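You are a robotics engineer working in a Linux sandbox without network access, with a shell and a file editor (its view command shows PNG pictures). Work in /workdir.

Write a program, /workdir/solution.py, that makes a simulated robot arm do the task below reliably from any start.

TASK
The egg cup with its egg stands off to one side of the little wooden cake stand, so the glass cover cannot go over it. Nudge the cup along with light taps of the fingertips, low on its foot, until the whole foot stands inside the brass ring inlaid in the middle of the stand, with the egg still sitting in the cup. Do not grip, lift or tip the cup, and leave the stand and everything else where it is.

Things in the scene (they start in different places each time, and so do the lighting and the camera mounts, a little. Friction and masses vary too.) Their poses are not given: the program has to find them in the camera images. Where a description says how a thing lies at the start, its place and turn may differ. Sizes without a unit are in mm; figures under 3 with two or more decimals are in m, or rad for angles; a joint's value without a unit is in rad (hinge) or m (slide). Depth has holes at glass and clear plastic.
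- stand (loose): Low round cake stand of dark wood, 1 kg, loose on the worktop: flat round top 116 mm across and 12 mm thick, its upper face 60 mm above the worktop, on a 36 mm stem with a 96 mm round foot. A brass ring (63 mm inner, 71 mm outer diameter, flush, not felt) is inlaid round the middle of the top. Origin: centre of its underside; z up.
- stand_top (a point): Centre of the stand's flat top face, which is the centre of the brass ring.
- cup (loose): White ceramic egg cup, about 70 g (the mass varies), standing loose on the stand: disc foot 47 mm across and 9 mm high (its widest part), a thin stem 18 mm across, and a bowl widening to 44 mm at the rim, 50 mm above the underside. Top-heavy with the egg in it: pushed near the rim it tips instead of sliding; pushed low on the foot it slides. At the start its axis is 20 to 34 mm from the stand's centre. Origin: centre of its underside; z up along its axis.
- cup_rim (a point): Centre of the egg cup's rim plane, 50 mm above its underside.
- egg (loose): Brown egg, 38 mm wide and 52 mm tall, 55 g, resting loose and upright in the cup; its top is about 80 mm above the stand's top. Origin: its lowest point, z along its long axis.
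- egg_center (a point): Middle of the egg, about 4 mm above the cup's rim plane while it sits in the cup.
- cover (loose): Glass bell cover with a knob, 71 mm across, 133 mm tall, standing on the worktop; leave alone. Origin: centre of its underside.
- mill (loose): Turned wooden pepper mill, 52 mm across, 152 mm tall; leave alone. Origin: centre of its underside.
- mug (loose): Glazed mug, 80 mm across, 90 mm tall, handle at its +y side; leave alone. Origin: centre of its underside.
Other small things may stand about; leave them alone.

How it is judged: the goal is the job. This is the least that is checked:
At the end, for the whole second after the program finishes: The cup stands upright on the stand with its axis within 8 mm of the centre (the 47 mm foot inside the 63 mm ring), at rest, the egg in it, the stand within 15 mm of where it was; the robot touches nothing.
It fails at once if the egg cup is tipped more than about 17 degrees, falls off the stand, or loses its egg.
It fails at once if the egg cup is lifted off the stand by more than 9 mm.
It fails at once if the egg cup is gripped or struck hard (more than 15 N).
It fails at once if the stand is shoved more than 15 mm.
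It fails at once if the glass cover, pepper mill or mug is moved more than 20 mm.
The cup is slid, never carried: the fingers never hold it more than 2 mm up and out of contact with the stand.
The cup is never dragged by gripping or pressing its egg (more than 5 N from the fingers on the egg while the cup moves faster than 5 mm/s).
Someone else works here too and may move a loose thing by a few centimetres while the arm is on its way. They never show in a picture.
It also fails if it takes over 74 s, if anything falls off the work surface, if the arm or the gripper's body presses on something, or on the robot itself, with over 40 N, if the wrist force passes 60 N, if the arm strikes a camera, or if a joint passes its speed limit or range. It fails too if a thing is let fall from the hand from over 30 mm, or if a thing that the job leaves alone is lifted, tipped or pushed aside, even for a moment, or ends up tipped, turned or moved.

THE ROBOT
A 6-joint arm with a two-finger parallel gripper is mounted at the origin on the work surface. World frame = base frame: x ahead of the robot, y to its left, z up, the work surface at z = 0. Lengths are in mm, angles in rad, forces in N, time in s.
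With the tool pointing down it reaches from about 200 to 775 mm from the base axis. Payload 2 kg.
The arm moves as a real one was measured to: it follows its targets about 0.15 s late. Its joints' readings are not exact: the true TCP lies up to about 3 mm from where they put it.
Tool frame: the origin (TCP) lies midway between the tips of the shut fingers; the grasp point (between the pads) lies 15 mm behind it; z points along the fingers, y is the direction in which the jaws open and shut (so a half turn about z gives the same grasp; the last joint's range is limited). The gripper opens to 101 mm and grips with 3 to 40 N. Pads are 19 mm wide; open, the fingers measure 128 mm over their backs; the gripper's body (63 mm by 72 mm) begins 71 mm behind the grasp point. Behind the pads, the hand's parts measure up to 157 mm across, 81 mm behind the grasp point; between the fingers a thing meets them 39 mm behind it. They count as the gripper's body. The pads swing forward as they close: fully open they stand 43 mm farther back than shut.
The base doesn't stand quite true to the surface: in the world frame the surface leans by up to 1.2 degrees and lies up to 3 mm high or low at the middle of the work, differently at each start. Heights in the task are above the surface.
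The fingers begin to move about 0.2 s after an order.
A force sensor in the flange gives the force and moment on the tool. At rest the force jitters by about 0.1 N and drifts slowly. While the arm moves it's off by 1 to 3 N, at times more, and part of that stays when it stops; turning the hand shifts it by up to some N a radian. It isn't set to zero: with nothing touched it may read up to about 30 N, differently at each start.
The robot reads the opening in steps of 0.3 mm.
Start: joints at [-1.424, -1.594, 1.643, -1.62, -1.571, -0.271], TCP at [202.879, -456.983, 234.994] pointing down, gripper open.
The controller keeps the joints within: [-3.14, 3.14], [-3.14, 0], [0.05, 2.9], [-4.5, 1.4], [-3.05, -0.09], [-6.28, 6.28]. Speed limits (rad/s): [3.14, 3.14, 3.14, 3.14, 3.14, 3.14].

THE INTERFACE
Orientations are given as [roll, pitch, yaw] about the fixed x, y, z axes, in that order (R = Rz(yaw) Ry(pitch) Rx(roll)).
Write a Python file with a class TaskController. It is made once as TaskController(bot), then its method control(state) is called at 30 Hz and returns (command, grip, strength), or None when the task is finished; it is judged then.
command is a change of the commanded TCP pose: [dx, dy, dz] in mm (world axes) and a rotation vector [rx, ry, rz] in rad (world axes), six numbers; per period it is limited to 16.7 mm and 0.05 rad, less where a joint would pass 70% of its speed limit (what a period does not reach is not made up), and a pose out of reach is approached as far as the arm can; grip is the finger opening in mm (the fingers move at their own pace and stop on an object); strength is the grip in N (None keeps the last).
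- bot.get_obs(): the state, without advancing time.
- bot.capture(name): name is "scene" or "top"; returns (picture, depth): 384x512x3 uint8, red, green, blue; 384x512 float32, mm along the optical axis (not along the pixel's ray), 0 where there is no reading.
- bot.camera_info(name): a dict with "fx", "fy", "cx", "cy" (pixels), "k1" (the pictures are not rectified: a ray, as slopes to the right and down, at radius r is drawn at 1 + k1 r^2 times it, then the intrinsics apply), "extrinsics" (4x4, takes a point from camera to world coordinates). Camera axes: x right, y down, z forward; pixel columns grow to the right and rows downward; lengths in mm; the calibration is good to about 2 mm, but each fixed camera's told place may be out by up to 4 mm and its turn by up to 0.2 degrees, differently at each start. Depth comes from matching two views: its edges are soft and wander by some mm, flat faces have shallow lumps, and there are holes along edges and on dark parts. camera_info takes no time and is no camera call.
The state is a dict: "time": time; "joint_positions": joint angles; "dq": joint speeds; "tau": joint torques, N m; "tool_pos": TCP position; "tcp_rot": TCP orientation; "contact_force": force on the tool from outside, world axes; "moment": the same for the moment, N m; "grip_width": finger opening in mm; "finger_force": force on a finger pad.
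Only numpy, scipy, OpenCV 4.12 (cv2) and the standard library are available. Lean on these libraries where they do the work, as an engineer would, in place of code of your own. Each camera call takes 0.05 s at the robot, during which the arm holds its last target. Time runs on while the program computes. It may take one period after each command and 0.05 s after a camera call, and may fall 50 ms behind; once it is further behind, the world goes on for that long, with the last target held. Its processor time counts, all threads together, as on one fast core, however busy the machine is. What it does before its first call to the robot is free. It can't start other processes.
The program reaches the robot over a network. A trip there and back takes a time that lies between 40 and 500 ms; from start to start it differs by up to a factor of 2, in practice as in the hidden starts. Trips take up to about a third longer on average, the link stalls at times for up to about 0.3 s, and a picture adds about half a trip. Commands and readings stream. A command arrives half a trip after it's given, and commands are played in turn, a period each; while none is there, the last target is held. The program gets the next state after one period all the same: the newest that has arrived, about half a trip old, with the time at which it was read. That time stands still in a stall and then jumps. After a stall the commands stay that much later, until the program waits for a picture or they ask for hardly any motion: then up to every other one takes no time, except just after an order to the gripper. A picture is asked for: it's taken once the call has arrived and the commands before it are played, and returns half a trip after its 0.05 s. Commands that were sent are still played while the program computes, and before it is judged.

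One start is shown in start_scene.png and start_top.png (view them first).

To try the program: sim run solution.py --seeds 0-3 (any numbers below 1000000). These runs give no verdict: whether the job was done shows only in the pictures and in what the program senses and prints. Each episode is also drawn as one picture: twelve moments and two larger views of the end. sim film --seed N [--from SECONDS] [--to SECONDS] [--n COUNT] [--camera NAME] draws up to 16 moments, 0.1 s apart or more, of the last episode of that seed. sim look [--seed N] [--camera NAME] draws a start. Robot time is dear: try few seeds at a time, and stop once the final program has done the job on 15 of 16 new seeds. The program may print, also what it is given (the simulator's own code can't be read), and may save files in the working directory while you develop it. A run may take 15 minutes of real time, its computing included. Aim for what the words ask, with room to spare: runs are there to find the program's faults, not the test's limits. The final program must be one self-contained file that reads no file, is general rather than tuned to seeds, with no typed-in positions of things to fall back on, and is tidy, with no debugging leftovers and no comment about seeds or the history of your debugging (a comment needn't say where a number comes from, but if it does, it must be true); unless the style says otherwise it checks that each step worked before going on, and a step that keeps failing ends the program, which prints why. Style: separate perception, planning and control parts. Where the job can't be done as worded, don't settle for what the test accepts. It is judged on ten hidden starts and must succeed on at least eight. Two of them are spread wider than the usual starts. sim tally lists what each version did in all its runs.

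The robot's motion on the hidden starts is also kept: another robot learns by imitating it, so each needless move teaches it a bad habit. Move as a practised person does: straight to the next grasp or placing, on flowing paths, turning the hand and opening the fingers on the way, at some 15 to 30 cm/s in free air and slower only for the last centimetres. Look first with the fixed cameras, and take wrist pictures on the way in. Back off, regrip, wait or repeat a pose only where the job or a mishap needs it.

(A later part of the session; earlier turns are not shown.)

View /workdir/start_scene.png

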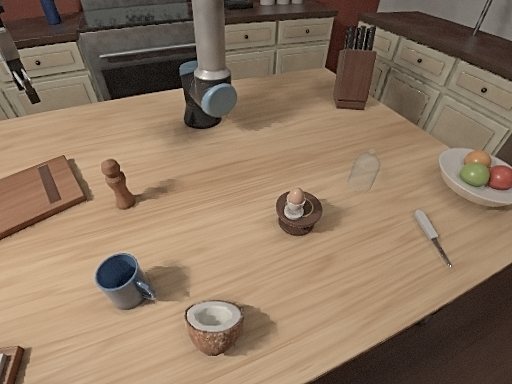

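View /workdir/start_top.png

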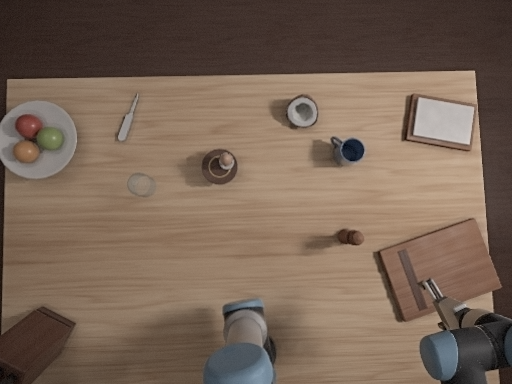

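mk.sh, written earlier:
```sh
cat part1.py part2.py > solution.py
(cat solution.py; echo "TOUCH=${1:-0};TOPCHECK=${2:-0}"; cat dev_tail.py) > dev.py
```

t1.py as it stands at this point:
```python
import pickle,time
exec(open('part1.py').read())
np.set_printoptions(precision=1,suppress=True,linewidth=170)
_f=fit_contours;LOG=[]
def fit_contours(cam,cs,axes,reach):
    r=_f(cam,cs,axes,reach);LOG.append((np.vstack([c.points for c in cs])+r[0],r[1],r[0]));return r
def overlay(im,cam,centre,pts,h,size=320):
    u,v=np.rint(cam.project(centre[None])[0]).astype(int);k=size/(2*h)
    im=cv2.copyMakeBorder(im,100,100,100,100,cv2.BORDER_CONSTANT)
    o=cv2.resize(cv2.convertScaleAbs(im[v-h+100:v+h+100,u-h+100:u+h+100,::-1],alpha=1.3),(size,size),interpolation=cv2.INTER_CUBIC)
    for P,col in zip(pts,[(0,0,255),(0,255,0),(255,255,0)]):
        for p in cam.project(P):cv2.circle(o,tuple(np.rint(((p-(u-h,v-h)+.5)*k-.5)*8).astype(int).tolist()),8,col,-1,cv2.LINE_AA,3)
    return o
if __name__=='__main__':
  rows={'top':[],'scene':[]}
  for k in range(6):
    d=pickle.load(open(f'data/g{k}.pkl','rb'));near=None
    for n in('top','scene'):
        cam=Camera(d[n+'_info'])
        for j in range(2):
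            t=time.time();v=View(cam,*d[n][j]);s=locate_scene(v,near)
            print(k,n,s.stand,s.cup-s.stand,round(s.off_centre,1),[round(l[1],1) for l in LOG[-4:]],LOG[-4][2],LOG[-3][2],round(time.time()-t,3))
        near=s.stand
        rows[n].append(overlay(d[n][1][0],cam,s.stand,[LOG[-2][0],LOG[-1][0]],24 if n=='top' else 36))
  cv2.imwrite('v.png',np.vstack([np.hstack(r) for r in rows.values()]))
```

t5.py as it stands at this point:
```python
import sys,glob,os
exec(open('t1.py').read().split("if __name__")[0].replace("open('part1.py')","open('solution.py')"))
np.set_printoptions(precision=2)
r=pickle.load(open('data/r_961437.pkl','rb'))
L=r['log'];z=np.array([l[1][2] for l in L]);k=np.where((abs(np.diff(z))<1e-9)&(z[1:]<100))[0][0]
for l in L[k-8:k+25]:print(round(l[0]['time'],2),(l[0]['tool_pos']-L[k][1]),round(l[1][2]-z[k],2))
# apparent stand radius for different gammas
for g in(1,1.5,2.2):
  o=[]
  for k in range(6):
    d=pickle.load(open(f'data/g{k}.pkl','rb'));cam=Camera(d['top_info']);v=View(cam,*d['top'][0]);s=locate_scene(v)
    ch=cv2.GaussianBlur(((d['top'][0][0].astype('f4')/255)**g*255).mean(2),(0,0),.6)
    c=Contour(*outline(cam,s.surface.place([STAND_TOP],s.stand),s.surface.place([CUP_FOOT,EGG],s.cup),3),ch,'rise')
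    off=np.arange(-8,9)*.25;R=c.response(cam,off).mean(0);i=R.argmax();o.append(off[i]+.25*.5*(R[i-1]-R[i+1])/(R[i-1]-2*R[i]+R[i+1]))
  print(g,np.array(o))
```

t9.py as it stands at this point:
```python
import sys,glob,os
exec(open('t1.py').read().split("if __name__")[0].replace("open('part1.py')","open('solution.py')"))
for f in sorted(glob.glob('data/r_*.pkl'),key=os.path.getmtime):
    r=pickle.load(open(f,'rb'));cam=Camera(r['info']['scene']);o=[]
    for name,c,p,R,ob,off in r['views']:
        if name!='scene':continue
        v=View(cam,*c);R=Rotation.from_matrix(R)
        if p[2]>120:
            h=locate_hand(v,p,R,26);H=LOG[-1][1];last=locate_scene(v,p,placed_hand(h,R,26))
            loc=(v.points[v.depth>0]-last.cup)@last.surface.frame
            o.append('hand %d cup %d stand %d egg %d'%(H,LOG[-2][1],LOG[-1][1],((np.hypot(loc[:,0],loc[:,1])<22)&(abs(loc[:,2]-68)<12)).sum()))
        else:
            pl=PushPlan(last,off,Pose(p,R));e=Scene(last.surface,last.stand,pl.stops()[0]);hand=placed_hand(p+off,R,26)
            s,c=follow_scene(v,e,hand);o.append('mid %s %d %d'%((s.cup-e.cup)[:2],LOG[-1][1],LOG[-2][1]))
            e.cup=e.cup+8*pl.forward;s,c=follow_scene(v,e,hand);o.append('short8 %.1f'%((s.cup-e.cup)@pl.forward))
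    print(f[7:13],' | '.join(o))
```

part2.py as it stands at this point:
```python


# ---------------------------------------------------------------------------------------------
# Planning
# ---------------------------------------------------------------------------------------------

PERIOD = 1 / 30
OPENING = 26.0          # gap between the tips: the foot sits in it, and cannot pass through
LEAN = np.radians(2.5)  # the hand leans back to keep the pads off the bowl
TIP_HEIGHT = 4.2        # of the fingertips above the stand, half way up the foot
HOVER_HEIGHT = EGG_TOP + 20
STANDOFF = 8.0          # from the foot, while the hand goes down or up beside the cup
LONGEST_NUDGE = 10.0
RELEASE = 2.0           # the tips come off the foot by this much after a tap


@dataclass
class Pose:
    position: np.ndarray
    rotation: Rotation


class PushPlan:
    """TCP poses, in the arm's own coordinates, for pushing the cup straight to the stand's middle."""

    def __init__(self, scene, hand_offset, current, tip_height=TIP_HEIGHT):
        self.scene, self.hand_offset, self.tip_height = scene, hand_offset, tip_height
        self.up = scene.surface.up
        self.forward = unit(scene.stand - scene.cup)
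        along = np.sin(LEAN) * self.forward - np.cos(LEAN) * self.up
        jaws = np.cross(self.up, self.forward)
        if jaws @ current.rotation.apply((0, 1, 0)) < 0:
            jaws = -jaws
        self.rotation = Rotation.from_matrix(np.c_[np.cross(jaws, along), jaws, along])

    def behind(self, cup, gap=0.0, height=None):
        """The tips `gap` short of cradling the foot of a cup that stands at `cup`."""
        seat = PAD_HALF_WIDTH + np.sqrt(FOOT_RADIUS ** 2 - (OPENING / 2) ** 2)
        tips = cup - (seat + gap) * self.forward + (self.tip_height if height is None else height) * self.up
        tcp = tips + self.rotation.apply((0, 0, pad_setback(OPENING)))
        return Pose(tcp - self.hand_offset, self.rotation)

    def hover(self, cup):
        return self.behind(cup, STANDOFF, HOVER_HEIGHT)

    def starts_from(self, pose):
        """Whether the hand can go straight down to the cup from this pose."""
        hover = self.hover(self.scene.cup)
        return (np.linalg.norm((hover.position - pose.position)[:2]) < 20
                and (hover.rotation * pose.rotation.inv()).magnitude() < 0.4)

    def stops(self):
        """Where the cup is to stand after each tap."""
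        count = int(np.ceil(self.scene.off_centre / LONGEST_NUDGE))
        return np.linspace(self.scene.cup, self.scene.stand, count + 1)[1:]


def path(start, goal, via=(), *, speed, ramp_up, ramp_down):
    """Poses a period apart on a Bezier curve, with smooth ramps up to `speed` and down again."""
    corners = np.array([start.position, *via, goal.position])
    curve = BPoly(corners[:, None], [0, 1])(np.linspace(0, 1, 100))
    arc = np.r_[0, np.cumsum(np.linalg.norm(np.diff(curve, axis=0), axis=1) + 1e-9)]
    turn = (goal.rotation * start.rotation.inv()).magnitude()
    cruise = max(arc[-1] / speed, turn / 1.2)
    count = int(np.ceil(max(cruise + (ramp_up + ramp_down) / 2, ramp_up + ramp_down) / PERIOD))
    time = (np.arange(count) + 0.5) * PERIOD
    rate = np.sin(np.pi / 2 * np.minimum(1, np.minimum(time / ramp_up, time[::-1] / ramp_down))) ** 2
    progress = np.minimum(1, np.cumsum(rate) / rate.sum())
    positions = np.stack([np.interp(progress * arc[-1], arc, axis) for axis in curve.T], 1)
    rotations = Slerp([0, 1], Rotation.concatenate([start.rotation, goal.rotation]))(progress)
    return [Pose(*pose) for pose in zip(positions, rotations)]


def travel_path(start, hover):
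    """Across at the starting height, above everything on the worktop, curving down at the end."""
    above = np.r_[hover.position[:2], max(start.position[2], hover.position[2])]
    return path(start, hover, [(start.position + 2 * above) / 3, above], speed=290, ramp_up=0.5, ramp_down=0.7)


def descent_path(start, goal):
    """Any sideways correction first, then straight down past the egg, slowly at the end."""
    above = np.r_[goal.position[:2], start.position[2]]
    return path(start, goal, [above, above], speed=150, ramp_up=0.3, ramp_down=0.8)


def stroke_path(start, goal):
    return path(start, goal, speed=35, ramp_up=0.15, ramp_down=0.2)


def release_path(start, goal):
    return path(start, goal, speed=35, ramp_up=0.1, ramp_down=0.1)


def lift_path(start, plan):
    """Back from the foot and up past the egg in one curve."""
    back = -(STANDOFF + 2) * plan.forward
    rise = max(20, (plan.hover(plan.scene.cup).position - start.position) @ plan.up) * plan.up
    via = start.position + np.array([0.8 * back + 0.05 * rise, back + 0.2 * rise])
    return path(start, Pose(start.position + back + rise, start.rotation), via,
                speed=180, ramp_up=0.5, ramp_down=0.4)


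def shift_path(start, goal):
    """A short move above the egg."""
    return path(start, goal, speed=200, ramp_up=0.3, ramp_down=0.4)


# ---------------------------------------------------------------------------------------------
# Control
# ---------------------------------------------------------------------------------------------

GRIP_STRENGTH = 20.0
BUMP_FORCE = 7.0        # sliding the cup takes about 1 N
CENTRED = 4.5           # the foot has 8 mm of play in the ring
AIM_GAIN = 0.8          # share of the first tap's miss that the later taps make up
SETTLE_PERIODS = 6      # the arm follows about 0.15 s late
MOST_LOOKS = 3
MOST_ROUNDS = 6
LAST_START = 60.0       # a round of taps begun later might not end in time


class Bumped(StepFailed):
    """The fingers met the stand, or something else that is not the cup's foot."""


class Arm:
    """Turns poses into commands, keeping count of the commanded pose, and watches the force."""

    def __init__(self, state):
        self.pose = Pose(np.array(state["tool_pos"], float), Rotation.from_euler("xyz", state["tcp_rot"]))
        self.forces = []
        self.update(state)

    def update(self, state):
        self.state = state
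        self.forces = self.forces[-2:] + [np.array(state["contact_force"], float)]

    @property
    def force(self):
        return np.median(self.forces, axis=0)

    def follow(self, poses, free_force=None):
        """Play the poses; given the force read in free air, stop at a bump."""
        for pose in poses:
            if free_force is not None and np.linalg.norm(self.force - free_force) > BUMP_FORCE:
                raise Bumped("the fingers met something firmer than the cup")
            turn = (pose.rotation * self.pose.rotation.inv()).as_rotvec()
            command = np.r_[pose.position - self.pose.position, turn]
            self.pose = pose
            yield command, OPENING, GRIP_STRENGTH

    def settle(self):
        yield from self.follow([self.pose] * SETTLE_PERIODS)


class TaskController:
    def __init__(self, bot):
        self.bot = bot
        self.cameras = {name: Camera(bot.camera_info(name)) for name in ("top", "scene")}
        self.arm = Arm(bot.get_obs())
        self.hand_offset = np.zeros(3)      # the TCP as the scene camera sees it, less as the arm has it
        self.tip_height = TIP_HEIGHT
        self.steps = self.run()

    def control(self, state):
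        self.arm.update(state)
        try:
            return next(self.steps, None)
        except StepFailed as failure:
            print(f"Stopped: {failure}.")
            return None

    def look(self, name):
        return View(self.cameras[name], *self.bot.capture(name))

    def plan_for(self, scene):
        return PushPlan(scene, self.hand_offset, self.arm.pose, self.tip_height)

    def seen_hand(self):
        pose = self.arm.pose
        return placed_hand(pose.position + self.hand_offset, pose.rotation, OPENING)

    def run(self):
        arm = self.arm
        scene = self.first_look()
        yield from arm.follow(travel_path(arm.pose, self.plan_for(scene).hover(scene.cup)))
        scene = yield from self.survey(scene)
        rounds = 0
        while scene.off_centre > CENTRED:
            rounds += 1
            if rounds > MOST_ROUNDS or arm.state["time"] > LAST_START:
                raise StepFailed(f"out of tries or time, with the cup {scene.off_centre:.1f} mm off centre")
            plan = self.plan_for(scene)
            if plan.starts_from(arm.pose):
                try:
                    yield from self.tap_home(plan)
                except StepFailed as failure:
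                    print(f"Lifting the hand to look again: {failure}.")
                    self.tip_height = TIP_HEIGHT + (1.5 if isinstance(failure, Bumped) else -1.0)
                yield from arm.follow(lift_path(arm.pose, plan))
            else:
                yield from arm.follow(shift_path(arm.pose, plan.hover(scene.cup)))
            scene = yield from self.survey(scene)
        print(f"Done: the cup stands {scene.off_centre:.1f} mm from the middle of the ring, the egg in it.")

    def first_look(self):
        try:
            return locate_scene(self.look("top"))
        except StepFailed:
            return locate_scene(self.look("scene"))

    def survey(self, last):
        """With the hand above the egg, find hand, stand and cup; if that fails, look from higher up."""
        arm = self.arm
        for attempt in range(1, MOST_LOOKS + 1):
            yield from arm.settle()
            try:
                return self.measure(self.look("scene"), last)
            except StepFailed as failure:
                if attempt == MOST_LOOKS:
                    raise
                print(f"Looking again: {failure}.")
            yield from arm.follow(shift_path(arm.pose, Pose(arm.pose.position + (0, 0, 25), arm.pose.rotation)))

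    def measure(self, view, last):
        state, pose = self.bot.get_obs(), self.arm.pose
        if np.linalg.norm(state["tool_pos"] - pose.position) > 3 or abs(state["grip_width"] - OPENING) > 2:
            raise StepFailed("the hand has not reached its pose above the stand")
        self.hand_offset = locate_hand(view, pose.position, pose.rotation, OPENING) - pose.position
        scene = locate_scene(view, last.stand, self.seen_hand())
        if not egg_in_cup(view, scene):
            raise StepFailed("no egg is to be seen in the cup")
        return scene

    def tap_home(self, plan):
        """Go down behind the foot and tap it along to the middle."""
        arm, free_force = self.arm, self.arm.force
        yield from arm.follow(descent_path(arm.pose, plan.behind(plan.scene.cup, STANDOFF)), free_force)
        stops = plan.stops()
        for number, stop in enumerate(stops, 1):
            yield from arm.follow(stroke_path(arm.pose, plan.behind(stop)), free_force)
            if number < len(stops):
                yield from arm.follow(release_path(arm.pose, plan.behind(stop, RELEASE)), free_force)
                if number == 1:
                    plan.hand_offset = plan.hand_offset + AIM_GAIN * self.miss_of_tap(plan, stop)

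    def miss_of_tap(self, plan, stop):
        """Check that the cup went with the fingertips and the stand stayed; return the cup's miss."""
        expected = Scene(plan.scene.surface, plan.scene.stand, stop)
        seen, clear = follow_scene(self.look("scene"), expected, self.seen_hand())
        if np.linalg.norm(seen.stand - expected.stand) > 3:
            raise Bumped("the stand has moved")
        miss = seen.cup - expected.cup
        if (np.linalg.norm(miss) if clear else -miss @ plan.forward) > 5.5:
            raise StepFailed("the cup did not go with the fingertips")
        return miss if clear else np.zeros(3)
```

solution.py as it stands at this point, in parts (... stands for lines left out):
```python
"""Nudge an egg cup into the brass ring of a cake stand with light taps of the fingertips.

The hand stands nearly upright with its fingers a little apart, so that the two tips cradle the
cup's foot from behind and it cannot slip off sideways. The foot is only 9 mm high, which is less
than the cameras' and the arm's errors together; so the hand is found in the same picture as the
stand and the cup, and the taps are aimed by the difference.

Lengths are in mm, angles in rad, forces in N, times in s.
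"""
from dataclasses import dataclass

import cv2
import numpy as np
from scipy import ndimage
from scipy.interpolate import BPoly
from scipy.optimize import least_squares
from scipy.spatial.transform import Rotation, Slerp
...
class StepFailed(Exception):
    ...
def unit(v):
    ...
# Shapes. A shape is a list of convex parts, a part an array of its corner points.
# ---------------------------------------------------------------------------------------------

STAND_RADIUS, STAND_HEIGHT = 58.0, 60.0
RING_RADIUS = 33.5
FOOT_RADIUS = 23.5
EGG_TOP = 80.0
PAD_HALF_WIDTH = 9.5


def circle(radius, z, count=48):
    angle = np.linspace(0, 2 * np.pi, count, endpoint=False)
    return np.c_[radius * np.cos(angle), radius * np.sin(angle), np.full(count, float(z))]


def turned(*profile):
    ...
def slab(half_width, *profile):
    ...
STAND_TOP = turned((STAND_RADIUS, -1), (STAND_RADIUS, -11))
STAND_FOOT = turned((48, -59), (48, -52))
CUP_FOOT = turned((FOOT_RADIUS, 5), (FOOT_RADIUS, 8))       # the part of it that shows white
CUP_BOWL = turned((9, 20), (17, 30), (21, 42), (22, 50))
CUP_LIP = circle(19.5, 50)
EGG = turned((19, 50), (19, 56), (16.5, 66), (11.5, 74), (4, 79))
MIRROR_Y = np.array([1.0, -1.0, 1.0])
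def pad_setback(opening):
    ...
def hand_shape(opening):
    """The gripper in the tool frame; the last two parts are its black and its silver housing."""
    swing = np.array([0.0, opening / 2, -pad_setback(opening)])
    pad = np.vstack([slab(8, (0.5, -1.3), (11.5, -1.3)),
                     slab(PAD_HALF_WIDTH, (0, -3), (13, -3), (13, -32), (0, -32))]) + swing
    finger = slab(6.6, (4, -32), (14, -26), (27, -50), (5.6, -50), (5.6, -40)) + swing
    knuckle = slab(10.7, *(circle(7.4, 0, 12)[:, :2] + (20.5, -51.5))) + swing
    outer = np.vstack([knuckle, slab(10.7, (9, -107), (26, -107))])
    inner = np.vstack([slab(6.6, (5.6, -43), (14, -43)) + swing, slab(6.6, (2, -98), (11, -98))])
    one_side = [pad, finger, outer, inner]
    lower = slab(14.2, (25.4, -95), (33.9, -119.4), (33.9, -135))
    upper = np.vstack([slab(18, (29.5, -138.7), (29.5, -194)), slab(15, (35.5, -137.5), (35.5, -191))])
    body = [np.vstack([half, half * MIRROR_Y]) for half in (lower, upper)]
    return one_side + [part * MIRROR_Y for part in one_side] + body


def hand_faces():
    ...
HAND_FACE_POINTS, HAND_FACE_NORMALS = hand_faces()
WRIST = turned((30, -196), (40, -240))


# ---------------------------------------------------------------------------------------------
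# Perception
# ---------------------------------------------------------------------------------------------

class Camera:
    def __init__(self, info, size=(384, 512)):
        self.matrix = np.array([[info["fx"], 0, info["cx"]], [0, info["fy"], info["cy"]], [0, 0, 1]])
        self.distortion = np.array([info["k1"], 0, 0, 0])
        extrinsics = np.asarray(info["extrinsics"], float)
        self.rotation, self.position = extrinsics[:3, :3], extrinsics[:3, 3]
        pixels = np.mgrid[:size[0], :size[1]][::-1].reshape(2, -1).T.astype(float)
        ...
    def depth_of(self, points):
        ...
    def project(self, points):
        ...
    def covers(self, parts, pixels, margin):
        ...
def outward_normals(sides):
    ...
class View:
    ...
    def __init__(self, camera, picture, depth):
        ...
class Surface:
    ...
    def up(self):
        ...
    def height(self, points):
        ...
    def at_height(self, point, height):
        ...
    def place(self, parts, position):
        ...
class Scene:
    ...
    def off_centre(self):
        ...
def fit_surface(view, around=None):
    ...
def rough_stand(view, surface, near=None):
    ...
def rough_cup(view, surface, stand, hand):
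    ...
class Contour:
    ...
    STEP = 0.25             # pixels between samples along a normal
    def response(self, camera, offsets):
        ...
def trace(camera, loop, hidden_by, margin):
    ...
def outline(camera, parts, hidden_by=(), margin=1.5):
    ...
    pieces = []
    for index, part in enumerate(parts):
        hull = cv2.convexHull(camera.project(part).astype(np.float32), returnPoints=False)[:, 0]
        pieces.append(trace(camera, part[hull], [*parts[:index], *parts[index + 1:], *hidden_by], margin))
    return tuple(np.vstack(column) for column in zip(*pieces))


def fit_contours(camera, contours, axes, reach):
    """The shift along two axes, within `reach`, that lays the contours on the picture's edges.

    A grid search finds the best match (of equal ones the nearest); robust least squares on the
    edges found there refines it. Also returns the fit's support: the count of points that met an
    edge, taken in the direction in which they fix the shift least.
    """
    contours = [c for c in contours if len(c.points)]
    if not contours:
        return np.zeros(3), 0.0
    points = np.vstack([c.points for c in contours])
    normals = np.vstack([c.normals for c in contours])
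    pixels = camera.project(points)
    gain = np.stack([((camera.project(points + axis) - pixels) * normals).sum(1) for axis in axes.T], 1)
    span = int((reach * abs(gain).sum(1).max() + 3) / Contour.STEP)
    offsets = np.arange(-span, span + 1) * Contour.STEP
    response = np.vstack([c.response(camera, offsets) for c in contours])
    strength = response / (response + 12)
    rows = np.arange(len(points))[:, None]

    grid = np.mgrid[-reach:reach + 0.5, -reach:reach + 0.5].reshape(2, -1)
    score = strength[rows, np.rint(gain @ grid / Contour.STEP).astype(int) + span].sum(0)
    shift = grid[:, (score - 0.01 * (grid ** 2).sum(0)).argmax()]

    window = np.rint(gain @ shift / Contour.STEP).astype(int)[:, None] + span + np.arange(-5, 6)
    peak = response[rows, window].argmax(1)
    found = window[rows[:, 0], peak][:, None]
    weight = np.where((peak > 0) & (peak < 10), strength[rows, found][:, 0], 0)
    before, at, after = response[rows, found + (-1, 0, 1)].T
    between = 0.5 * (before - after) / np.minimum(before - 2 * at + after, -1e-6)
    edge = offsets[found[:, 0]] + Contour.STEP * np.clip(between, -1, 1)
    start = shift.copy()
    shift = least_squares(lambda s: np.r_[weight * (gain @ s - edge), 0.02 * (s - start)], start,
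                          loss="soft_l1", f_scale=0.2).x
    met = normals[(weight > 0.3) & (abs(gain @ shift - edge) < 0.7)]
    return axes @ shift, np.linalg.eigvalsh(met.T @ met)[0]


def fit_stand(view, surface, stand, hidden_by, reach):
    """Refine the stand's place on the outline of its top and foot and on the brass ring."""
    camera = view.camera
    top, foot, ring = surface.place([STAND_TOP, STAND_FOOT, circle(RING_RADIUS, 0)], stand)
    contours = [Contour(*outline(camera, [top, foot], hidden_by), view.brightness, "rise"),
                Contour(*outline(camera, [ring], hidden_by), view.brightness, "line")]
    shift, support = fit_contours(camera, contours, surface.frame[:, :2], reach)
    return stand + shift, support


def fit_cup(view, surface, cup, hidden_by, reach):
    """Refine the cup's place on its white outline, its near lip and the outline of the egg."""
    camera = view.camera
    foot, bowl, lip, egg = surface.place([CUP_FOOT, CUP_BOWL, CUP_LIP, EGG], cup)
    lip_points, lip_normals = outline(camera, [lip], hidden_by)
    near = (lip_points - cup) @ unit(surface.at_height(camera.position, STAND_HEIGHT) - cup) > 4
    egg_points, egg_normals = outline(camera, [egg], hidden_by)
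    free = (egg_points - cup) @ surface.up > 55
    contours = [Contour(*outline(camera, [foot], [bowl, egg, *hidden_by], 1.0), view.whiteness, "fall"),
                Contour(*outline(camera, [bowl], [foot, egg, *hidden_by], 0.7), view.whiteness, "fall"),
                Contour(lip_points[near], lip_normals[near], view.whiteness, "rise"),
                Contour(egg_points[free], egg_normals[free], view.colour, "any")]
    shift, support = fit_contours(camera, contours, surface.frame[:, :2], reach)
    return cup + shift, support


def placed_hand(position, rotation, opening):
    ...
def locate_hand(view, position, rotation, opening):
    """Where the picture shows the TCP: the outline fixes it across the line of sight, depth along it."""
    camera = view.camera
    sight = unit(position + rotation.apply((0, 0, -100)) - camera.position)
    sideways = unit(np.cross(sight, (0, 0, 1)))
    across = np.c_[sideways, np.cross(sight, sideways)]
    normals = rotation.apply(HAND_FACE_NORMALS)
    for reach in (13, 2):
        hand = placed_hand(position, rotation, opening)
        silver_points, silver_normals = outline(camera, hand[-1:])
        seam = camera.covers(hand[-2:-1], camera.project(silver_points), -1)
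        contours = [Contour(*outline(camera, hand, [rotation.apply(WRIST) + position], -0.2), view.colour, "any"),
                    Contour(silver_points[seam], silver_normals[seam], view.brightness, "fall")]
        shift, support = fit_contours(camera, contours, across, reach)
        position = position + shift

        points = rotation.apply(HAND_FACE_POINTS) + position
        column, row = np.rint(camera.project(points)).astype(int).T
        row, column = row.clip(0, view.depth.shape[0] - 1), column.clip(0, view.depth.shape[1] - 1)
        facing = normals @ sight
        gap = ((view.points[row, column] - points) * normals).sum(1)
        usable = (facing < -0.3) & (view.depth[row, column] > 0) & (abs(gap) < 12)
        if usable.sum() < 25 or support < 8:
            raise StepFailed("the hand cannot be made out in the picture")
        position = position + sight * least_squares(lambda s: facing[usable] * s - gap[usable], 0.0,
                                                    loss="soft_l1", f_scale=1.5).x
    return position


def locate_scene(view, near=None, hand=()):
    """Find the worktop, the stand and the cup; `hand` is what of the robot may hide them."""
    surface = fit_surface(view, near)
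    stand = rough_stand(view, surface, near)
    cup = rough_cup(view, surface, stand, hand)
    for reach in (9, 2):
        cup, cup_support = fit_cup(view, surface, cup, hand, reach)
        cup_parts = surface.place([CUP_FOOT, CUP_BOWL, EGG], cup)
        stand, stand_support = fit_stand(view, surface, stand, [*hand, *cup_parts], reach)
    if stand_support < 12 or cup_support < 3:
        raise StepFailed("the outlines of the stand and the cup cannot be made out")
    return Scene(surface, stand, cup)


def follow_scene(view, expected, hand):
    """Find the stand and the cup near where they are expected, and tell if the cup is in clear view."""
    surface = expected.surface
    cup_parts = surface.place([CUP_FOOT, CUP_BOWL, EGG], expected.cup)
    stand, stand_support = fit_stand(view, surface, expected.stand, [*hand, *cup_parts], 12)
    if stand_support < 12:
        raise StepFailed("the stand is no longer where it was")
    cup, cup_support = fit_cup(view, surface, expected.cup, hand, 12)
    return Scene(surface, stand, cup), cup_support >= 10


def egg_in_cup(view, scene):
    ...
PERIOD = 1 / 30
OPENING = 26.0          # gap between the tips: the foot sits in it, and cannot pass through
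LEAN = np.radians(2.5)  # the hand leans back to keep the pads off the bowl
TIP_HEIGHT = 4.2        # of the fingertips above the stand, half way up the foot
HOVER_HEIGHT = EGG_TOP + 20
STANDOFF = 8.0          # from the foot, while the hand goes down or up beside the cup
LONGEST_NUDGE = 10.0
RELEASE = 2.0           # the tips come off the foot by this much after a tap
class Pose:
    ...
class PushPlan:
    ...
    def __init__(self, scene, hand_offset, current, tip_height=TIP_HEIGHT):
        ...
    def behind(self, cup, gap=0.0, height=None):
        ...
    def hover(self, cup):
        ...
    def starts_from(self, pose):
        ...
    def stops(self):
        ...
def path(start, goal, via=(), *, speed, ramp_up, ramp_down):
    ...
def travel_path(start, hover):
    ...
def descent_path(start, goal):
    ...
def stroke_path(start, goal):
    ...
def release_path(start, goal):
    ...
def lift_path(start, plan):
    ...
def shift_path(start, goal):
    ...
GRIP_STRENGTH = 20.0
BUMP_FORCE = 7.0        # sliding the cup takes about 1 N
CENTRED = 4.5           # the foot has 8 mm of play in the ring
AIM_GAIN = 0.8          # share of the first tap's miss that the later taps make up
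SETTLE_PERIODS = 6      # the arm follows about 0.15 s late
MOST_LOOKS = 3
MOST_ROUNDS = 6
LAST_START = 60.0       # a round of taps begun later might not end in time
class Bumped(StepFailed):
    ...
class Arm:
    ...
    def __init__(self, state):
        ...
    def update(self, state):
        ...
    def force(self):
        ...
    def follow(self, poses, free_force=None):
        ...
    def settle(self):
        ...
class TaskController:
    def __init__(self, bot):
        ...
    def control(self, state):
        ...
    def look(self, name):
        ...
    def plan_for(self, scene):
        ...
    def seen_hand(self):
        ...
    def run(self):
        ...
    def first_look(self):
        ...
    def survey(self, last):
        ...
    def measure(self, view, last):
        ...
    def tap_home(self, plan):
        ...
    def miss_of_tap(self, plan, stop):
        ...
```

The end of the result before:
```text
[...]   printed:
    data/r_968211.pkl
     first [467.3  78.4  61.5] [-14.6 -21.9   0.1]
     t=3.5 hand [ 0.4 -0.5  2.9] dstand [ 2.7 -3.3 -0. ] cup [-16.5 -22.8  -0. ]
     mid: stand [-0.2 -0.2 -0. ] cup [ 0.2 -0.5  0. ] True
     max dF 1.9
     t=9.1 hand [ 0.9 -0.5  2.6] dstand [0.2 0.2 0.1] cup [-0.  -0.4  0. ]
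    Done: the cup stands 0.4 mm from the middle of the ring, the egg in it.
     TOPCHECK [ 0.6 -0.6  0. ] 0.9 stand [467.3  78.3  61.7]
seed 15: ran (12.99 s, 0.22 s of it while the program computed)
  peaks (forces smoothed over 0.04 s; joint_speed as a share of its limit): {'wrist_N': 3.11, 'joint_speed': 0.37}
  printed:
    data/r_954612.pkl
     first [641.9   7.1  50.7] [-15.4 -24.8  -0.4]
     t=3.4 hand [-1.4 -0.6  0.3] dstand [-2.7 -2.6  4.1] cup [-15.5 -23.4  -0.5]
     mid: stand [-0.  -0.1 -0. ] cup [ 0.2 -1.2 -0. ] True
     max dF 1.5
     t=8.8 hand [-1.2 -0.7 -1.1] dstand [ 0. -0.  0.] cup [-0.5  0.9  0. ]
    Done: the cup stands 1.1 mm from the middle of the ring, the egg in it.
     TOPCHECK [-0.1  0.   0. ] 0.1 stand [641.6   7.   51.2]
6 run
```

```bash
cd /workdir; cat > t10.py <<'E'
import sys,glob,os
exec(open('t1.py').read().split("if __name__")[0].replace("open('part1.py')","open('solution.py')"))
rows=[]
for f in sys.argv[1:]:
    r=pickle.load(open(f,'rb'));row=[]
    for name,c,p,R,ob,off in r['views']:
        cam=Camera(r['info'][name]);v=View(cam,*c);R=Rotation.from_matrix(R)
        if p[2]<120:continue
        H=placed_hand(locate_hand(v,p,R,26),R,26) if name=='scene' else ()
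        s=locate_scene(v,p if name=='scene' else None,H)
        row.append(overlay(c[0],cam,s.stand+[0,0,10],[LOG[-2][0],LOG[-1][0]],22 if name=='top' else 32,450))
    rows.append(np.hstack(row[:4]))
cv2.imwrite('v.png',np.vstack(rows))
E
python3 t10.py data/r_944733.pkl data/r_953354.pkl
```

View /workdir/v.png

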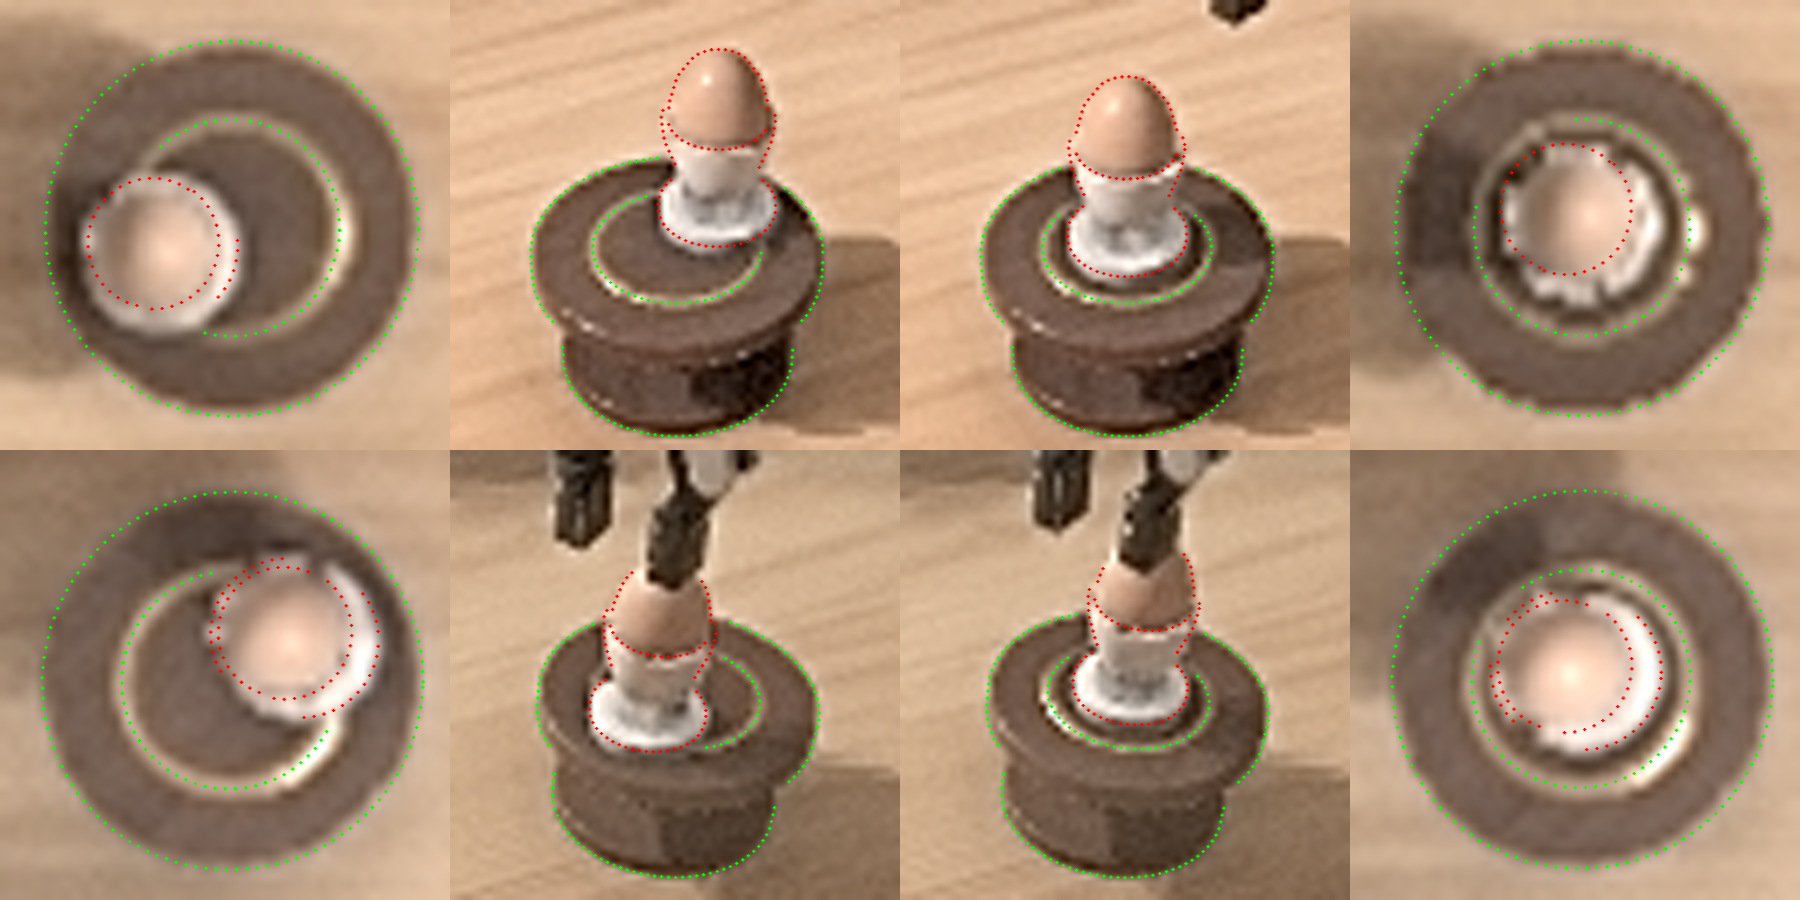

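```bash
cd /workdir; python3 - <<'E'
s=open('part1.py').read()
def rep(a,b):
    global s
    assert a in s,a
    s=s.replace(a,b)
a=s.index("def trace");b=s.index("def fit_contours")
s=s[:a]+'''def trace(camera, loop):
    """Points a pixel apart along a closed loop, and their normals in the picture."""
    loop = np.vstack([loop, loop[:1]])
    sides = np.diff(camera.project(loop), axis=0)
    length = np.r_[0, np.cumsum(np.linalg.norm(sides, axis=1))]
    along = np.arange(0.5, length[-1], 1.0)
    points = np.stack([np.interp(along, length, axis) for axis in loop.T], 1)
    return points, outward_normals(sides)[np.searchsorted(length, along) - 1]


def outline(camera, parts, hidden_by=()):
    """The silhouette of the parts taken together, as points and normals, less what is hidden."""
    pieces = []
    for index, part in enumerate(parts):
        hull = cv2.convexHull(camera.project(part).astype(np.float32), returnPoints=False)[:, 0]
        points, normals = trace(camera, part[hull])
        pixels = camera.project(points)
        inside = camera.covers([*parts[:index], *parts[index + 1:]], pixels, -0.2)
        seen = ~inside & ~camera.covers(hidden_by, pixels, 1.5)
        pieces.append((points[seen], normals[seen]))
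    return tuple(np.vstack(column) for column in zip(*pieces))


'''+s[b:]
a=s.index("    egg_points, egg_normals");b=s.index("    shift, support",a)
s=s[:a]+'''    points, normals = outline(camera, [foot, bowl, egg], hidden_by)
    white = (points - cup) @ surface.up < 53
    contours = [Contour(points[white], normals[white], view.whiteness, "fall"),
                Contour(points[~white], normals[~white], view.colour, "any"),
                Contour(lip_points[near], lip_normals[near], view.whiteness, "rise")]
'''+s[b:]
rep("+ position], -0.2), view.colour","+ position]), view.colour")
open('part1.py','w').write(s)
E
sh mk.sh
cat > t11.py <<'E'
import sys,glob,os
exec(open('t1.py').read().split("if __name__")[0].replace("open('part1.py')","open('solution.py')"))
for f in sorted(glob.glob('data/r_*.pkl'),key=os.path.getmtime):
    r=pickle.load(open(f,'rb'));o=[]
    for name,c,p,R,ob,off in r['views']:
        cam=Camera(r['info'][name]);v=View(cam,*c);R=Rotation.from_matrix(R)
        if p[2]<120:continue
        H=placed_hand(locate_hand(v,p,R,26),R,26) if name=='scene' else ()
        s=locate_scene(v,p if name=='scene' else None,H);o.append('%s %s %d'%(name,(s.cup-s.stand)[:2],LOG[-2][1]))
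    print(f[7:13],' | '.join(o))
E
python3 t11.py; python3 t9.py
```

```text
954108 top [-29.7   6.9] 27 | scene [-30.1   6.9] 31 | scene [ 0.1 -0.5] 29 | top [ 0.2 -0.8] 21
964483 top [21.3  7. ] 16 | scene [22.2  8. ] 35 | scene [0.8 0.8] 41 | top [ 0.3 -0.1] 28
971918 top [27.1 -4.3] 30 | scene [27.  -4.9] 29 | scene [ 0.2 -1.5] 29
976672 top [ -7.  -27.4] 27 | scene [ -7.3 -27.1] 37 | scene [ 0.  -1.1] 32
961437 top [-11.9 -18.7] 29 | scene [-12.  -18.6] 31 | scene [ 1.2 -2.8] 38
959483 top [-5.7 19.6] 32 | scene [-5.9 19.6] 33 | scene [ 2.3 -0.6] 31
962998 top [ -6.3 -30.3] 31 | scene [ -5.6 -31.5] 33 | scene [ 2.7 -2.7] 36
943749 top [-25.2  -4.1] 30 | scene [-24.2  -4.1] 35 | scene [ 0.3 -0.9] 33
953354 top [ 11.7 -22.3] 31 | scene [ 10.2 -21.3] 33 | scene [ 1.  -0.7] 27 | top [ 1.3 -1.9] 29
944733 top [-8.  21.1] 33 | scene [-9.4 21.5] 26 | scene [ 0.2 -0. ] 34 | top [ 0.7 -0.3] 31
985425 top [ 17.7 -14.7] 31 | scene [ 17.9 -15. ] 29 | scene [ 2.4 -2. ] 25 | top [ 1.8 -1.2] 24
964495 top [-14.1  22.9] 29 | scene [-14.   22.2] 41 | scene [ 1.  -0.2] 39 | top [ 1.1 -0.2] 26
968211 top [-15.9 -23.4] 28 | scene [-16.4 -22.8] 33 | scene [ 0.  -0.5] 32 | top [ 0.4 -1.1] 34
954612 top [-15.4 -24.3] 25 | scene [-15.4 -23.5] 35 | scene [-0.4  0.8] 41 | top [-0.2  0.5] 24
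954108 hand 74 cup 31 stand 85 egg 153 | mid [-0.2 -0.7] 17 79 | short8 -8.4 | hand 75 cup 29 stand 85 egg 174
964483 hand 40 cup 35 stand 78 egg 190 | mid [1.  0.9] 29 65 | short8 -9.1 | hand 38 cup 41 stand 89 egg 187
971918 hand 66 cup 29 stand 50 egg 145 | mid [-1.1 -2.3] 0 37 | short8 -6.8 | hand 67 cup 29 stand 76 egg 119
976672 hand 29 cup 37 stand 71 egg 145 | mid [ 0.4 -1.1] 25 58 | short8 -9.1 | hand 26 cup 32 stand 78 egg 129
961437 hand 37 cup 31 stand 79 egg 148 | mid [ 0.5 -2.3] 25 65 | short8 -10.2 | hand 36 cup 38 stand 81 egg 155
959483 hand 56 cup 33 stand 66 egg 83 | mid [0.2 0.7] 20 60 | short8 -8.2 | hand 56 cup 31 stand 67 egg 101
962998 hand 29 cup 33 stand 66 egg 160 | mid [ 1.5 -1.4] 27 60 | short8 -9.3 | hand 35 cup 36 stand 80 egg 147
943749 hand 55 cup 35 stand 77 egg 135 | mid [ 1.4 -1.5] 17 69 | short8 -7.2 | hand 60 cup 33 stand 81 egg 146
953354 hand 65 cup 33 stand 58 egg 83 | mid [-0.9  1.6] 4 49 | short8 -6.2 | hand 59 cup 27 stand 72 egg 58
944733 hand 56 cup 26 stand 69 egg 116 | mid [ 0.3 -0.2] 18 61 | short8 -7.2 | hand 56 cup 34 stand 73 egg 107
985425 hand 72 cup 29 stand 55 egg 143 | mid [ 0.8 -0.5] 0 40 | short8 -8.7 | hand 73 cup 25 stand 83 egg 132
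964495 hand 62 cup 41 stand 81 egg 218 | mid [1.1 0.3] 34 68 | short8 -7.9 | hand 64 cup 39 stand 95 egg 245
968211 hand 29 cup 33 stand 62 egg 93 | mid [ 0.2 -0.4] 19 53 | short8 -8.4 | hand 28 cup 32 stand 74 egg 121
954612 hand 27 cup 35 stand 84 egg 205 | mid [ 0.2 -1.3] 31 69 | short8 -8.9 | hand 25 cup 41 stand 89 egg 187
```

```bash
cd /workdir; sh mk.sh
(cat dev.py; cat <<'E'
_U=TaskController
class TaskController(_U):
    def first_look(s):
        r=super().first_look();d=Rotation.from_euler('z',2.0).apply(r.cup-r.stand);st=r.stand+[25,-30,0]
        return Scene(r.surface,st,st+d)
    def tap_home(s,plan):
        if not hasattr(s,'once'):
            s.once=1;plan.scene=Scene(plan.scene.surface,plan.scene.stand-6*plan.forward,plan.scene.cup);s.miss_of_tap=lambda *a:np.zeros(3)
        yield from super().tap_home(plan)
E
) > fa.py
(cat dev.py; cat <<'E'
_U=TaskController
class TaskController(_U):
    def first_look(s):
        s.tip_height=11.5;return super().first_look()
E
) > fb.py
sim run fa.py --seeds 20; sim run fb.py --seeds 21
python3 - <<'E'
exec(open('solution.py').read())
R=Rotation.identity()
for g in([400,-150,160],[700,150,160]):
    P=np.array([p.position for p in travel_path(Pose(np.array([203,-457,235.]),R),Pose(np.array(g,float),R))])
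    d=np.linalg.norm(P[:,:2]-g[:2],axis=1);print([(x,round(np.interp(x,d[::-1],P[::-1,2]))) for x in(10,30,60,100,150)],len(P)/30,np.linalg.norm(np.diff(P,axis=0),axis=1).max()*30)
E
```

```text
seed 20: ran (15.2 s, 0.47 s of it while the program computed)
  peaks (forces smoothed over 0.04 s; joint_speed as a share of its limit): {'wrist_N': 1.84, 'joint_speed': 0.45}
  printed:
    data/r_959785.pkl
     first [427.1 -94.5  68.1] [ 10.7 -23.6   0.5]
     t=3.4 hand [ 0.6 -3.2  2.4] dstand [-24.4  30.1  -7.4] cup [ 10.7 -25.1   0.5]
     t=5.4 hand [-0.3 -2.9  1.1] dstand [ 0.1 -0.1 -0. ] cup [ 10.3 -25.    0.5]
     max dF 1.6
     t=10.2 hand [-0.7 -2.9  0.2] dstand [ 0.4 -0.   0.2] cup [ 3.5 -7.2  0.1]
     max dF 1.2
     t=13.8 hand [-0.2 -2.5  0.8] dstand [-0.1  0.  -0.1] cup [ 2.5 -2.1  0.1]
    Done: the cup stands 3.3 mm from the middle of the ring, the egg in it.
seed 20 drawn, picture: /workdir/pics/film_23_20.png
1 run
seed 21: ran (10.61 s, 0.24 s of it while the program computed)
  peaks (forces smoothed over 0.04 s; joint_speed as a share of its limit): {'wrist_N': 1.38, 'joint_speed': 0.26}
  printed:
    data/r_965644.pkl
     first [508.5  95.4  63.1] [-17.   22.2   0.1]
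     t=3.8 hand [ 1.2 -1.6  5.7] dstand [-3. -6.  3.] cup [-17.9  22.7   0.2]
     mid: stand [-0.1  0.   0. ] cup [-2.8  4.4  0. ] True
     max dF 1.9
     t=9.2 hand [ 1.  -1.3  4.4] dstand [-0.1 -0.1 -0. ] cup [-1.1  1.8  0. ]
    Done: the cup stands 2.1 mm from the middle of the ring, the egg in it.
seed 21 drawn, picture: /workdir/pics/film_24_21.png
1 run
[(10, 191), (30, 208), (60, 219), (100, 227), (150, 232)] 2.0 284.0187367519846
[(10, 183), (30, 196), (60, 207), (100, 215), (150, 222)] 3.4 288.4463551639871
```

```bash
cd /workdir; mv data/r_965644.pkl data/fault_high.pkl; cat > t12.py <<'E'
import sys,glob,os
exec(open('t1.py').read().split("if __name__")[0].replace("open('part1.py')","open('solution.py')"))
A=[];B=[];Z=[]
for f in sorted(glob.glob('data/r_*.pkl'),key=os.path.getmtime):
    r=pickle.load(open(f,'rb'));cam=Camera(r['info']['scene']);L=r['log']
    V=[x for x in r['views'] if x[0]=='scene' and x[2][2]>120]
    if len(V)>2:V=V[1:3]
    S=[]
    for name,c,p,R,ob,off in V:
        v=View(cam,*c);R=Rotation.from_matrix(R);h=locate_hand(v,p,R,26);S.append((locate_scene(v,p,placed_hand(h,R,26)),h-p,Pose(p,R),ob['time']))
    pl=PushPlan(S[0][0],S[0][1],S[0][2]);P=np.array([l[1] for l in L if S[0][3]<l[0]['time']<S[1][3] and l[1][2]<90])
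    tcp=P[(P@pl.forward).argmax()];res=(pl.behind(S[1][0].cup).position-tcp)[:2]
    u=pl.forward[:2];si=unit((tcp-cam.position)[:2]);w=np.array([-si[1],si[0]])
    A.append(np.c_[u,si,w,[-u[1],u[0]]]);B.append(res);print(f[7:13],res,'fwd %.1f cam %.1f'%(res@u,res@si),'ang %.0f'%np.degrees(np.arccos(u@si)))
    if 'touch' in r:
        tp,tR=r['touch'];Z.append(S[0][0].surface.height(tp+S[0][1]-tR[:,2]*pad_setback(26))-60.41)
A=np.vstack(A);B=np.concatenate(B);x=np.linalg.lstsq(A,B,rcond=None)[0];print('fwd,cam,camside,side',x,B.std(),(B-A@x).std());print(np.array(Z),np.mean(Z),np.std(Z))
E
python3 t12.py
```

```text
954108 [-0.1 -0.6] fwd 0.0 cam -0.2 ang 164
964483 [0.9 0.8] fwd -1.1 cam 0.1 ang 70
971918 [ 0.6 -1.6] fwd -0.9 cam -0.8 ang 1
976672 [ 0.4 -1.3] fwd -1.2 cam -0.8 ang 85
961437 [ 1.  -2.6] fwd -1.7 cam -1.6 ang 109
959483 [ 2.  -0.6] fwd 1.2 cam -2.0 ang 142
962998 [ 2.6 -2.3] fwd -1.8 cam -3.3 ang 78
943749 [ 0.3 -0.8] fwd 0.1 cam -0.7 ang 134
953354 [ 1.  -0.8] fwd -1.1 cam -1.3 ang 31
944733 [ 0.4 -0.1] fwd 0.2 cam -0.4 ang 139
985425 [ 2.6 -2.1] fwd -3.3 cam -3.3 ang 1
964495 [ 1.8 -0.3] fwd 1.2 cam -1.8 ang 136
968211 [ 0.4 -0.6] fwd -0.2 cam -0.6 ang 99
954612 [-0.3 -0.2] fwd -0.3 cam 0.1 ang 90
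959785 [ 1.6 -1.7] fwd -2.2 cam -1.8 ang 58
fwd,cam,camside,side [-0.7 -1.3  0.3  0. ] 1.3441750218125987 0.8409422013707896
[-0.4  1.6 -0.6  0.6  0.4 -1.1 -0.3  0.1] 0.047857799665747436 0.7740615415784172
```

```bash
cd /workdir; python3 - <<'E'
def rep(a,b):
    global s
    assert a in s,a
    s=s.replace(a,b)
s=open('part1.py').read()
rep('''                                                    loss="soft_l1", f_scale=1.5).x
    return position
''','''                                                    loss="soft_l1", f_scale=1.5).x
    return position - HAND_RANGE_BIAS * unit(sight * (1, 1, 0))
''')
rep('''class Camera:''','''HAND_RANGE_BIAS = 1.3       # the fit puts the fingertips this much too far from the camera
LEAST_STAND_SUPPORT = 12    # supports are as fit_contours returns them
LEAST_HAND_SUPPORT = 10
LEAST_CUP_SUPPORT = 10


class Camera:''')
rep("support < 8:","support < LEAST_HAND_SUPPORT:")
rep("stand_support < 12 or cup_support < 3","stand_support < LEAST_STAND_SUPPORT or cup_support < LEAST_CUP_SUPPORT")
rep("stand_support < 12:","stand_support < LEAST_STAND_SUPPORT:")
rep("cup_support >= 10","cup_support >= LEAST_CUP_SUPPORT")
rep("PAD_HALF_WIDTH = 9.5\n","");rep("slab(PAD_HALF_WIDTH,","slab(9.5,")
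rep("which is less\nthan the cameras' and the arm's errors together; so","about as much\nas the cameras' and the arm's errors together; so")
open('part1.py','w').write(s)
s=open('part2.py').read()
rep("seat = PAD_HALF_WIDTH +","seat = PAD_EDGE +")
rep("LEAN = np","PAD_EDGE = 8.8          # from the middle of a pad to where its edge bears on the foot\nLEAN = np")
rep("self.tip_height = TIP_HEIGHT + (1.5 if isinstance(failure, Bumped) else -1.0)","self.tip_height += HEIGHT_STEP if isinstance(failure, Bumped) else -HEIGHT_STEP")
rep("SETTLE_PERIODS = 6","HEIGHT_STEP = 1.2       # the tips go this much higher after a bump, lower after missing the foot\nSETTLE_PERIODS = 6")
rep("        if (np.linalg.norm(miss) if clear else -miss @ plan.forward) > 5.5:","        if -miss @ plan.forward > 3.3 or (clear and np.linalg.norm(miss) > 5.5):")
rep("tip_height=TIP_HEIGHT):","tip_height):")
open('part2.py','w').write(s)
E
sh mk.sh; (cat dev.py; tail -4 fb.py | sed 's/11.5/10.2/') > fb2.py; sim run fb2.py --seeds 21; sim run dev.py --seeds 30-32 | grep -v drawn
```

```text
seed 21: ran (25.88 s, 0.62 s of it while the program computed)
  peaks (forces smoothed over 0.04 s; joint_speed as a share of its limit): {'wrist_N': 1.35, 'joint_speed': 0.26}
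  printed:
    data/r_965644.pkl
     first [508.5  95.4  63.2] [-17.   22.2   0.1]
     t=3.8 hand [ 2.3 -2.4  5.7] dstand [-3. -6.  3.] cup [-17.9  22.6   0.2]
     mid: stand [-0.1  0.   0. ] cup [-2.4  4.5  0. ] True
    Lifting the hand to look again: the cup did not go with the fingertips.
     t=7.9 hand [ 2.  -1.9  4.7] dstand [ 0.1 -0.   0.1] cup [-15.6  20.2   0.2]
     mid: stand [-0.1  0.1  0. ] cup [-3.4  4.6  0. ] True
    Lifting the hand to look again: the cup did not go with the fingertips.
     t=12.0 hand [ 2.5 -2.3  4.7] dstand [ 0. -0.  0.] cup [-13.4  18.1   0.1]
     mid: stand [-0.1  0.1  0. ] cup [-2.6  4.7  0. ] True
    Lifting the hand to look again: the cup did not go with the fingertips.
     t=15.9 hand [ 2.1 -2.   4.5] dstand [-0.1  0.  -0. ] cup [-12.9  17.8   0.1]
     mid: stand [-0.   0.1 -0. ] cup [-2.2  4.4  0. ] True
    Lifting the hand to look again: the cup did not go with the fingertips.
     t=19.9 hand [ 2.3 -2.1  4.6] dstand [-0.   0.  -0.1] cup [-11.   16.7   0.1]
     mid: stand [-0.1  0.1  0. ] cup [-0.1  0.6 -0. ] True
     max dF 1.4
     t=24.5 hand [ 2.3 -2.2  4.7] dstand [-0.1 -0.1  0.1] cup [-0.2  0.6  0. ]
    Done: the cup stands 0.6 mm from the middle of the ring, the egg in it.
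seed 21 drawn, picture: /workdir/pics/film_25_21.png
1 run
seed 30: ran (10.7 s, 0.29 s of it while the program computed)
  peaks (forces smoothed over 0.04 s; joint_speed as a share of its limit): {'wrist_N': 0.92, 'joint_speed': 0.2}
  printed:
    data/r_944058.pkl
     first [477.4 -90.3  53.8] [29.2 -0.6  0.4]
     t=3.4 hand [ 2.6  0.7 -0.1] dstand [3.8 1.8 5.7] cup [30.6 -0.9  0.4]
     mid: stand [ 0.1  0.7 -0. ] cup [-1.5  8.4 -0.1] False
     max dF 1.6
     t=9.3 hand [ 2.7  0.8 -1. ] dstand [ 0.3 -0.3 -0. ] cup [-0.7 -0.6 -0. ]
    Done: the cup stands 0.9 mm from the middle of the ring, the egg in it.
seed 31: ran (11.57 s, 0.3 s of it while the program computed)
  peaks (forces smoothed over 0.04 s; joint_speed as a share of its limit): {'wrist_N': 1.18, 'joint_speed': 0.23}
  printed:
    data/r_949193.pkl
     first [678.5 -42.8  68.3] [  2.2 -29.4  -0.2]
     t=4.0 hand [ 1.  -1.7  6. ] dstand [-5.5 -1.9 -0.8] cup [  1.8 -30.2  -0.2]
     mid: stand [-0.2 -0.3 -0. ] cup [-1.4 -0.5 -0. ] True
     max dF 1.9
     t=10.1 hand [ 1.  -1.8  4.8] dstand [-0.   0.2 -0. ] cup [ 0.5 -0.6  0. ]
    Done: the cup stands 0.7 mm from the middle of the ring, the egg in it.
seed 32: ran (11.02 s, 0.3 s of it while the program computed)
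  peaks (forces smoothed over 0.04 s; joint_speed as a share of its limit): {'wrist_N': 0.92, 'joint_speed': 0.26}
  printed:
    data/r_977803.pkl
     first [481.8  42.7  57. ] [-26.6  11.7  -0.2]
     t=3.9 hand [ 0.1 -0.6  3.4] dstand [-0.5 -6.7  7. ] cup [-26.3  12.3  -0.2]
     mid: stand [-0.   0.1 -0. ] cup [-0.9 -0.9 -0. ] True
     max dF 2.2
     t=9.6 hand [ 0.2 -0.6  2.1] dstand [ 0.1 -0.   0.1] cup [0.9 0.1 0. ]
    Done: the cup stands 0.9 mm from the middle of the ring, the egg in it.
3 run
```

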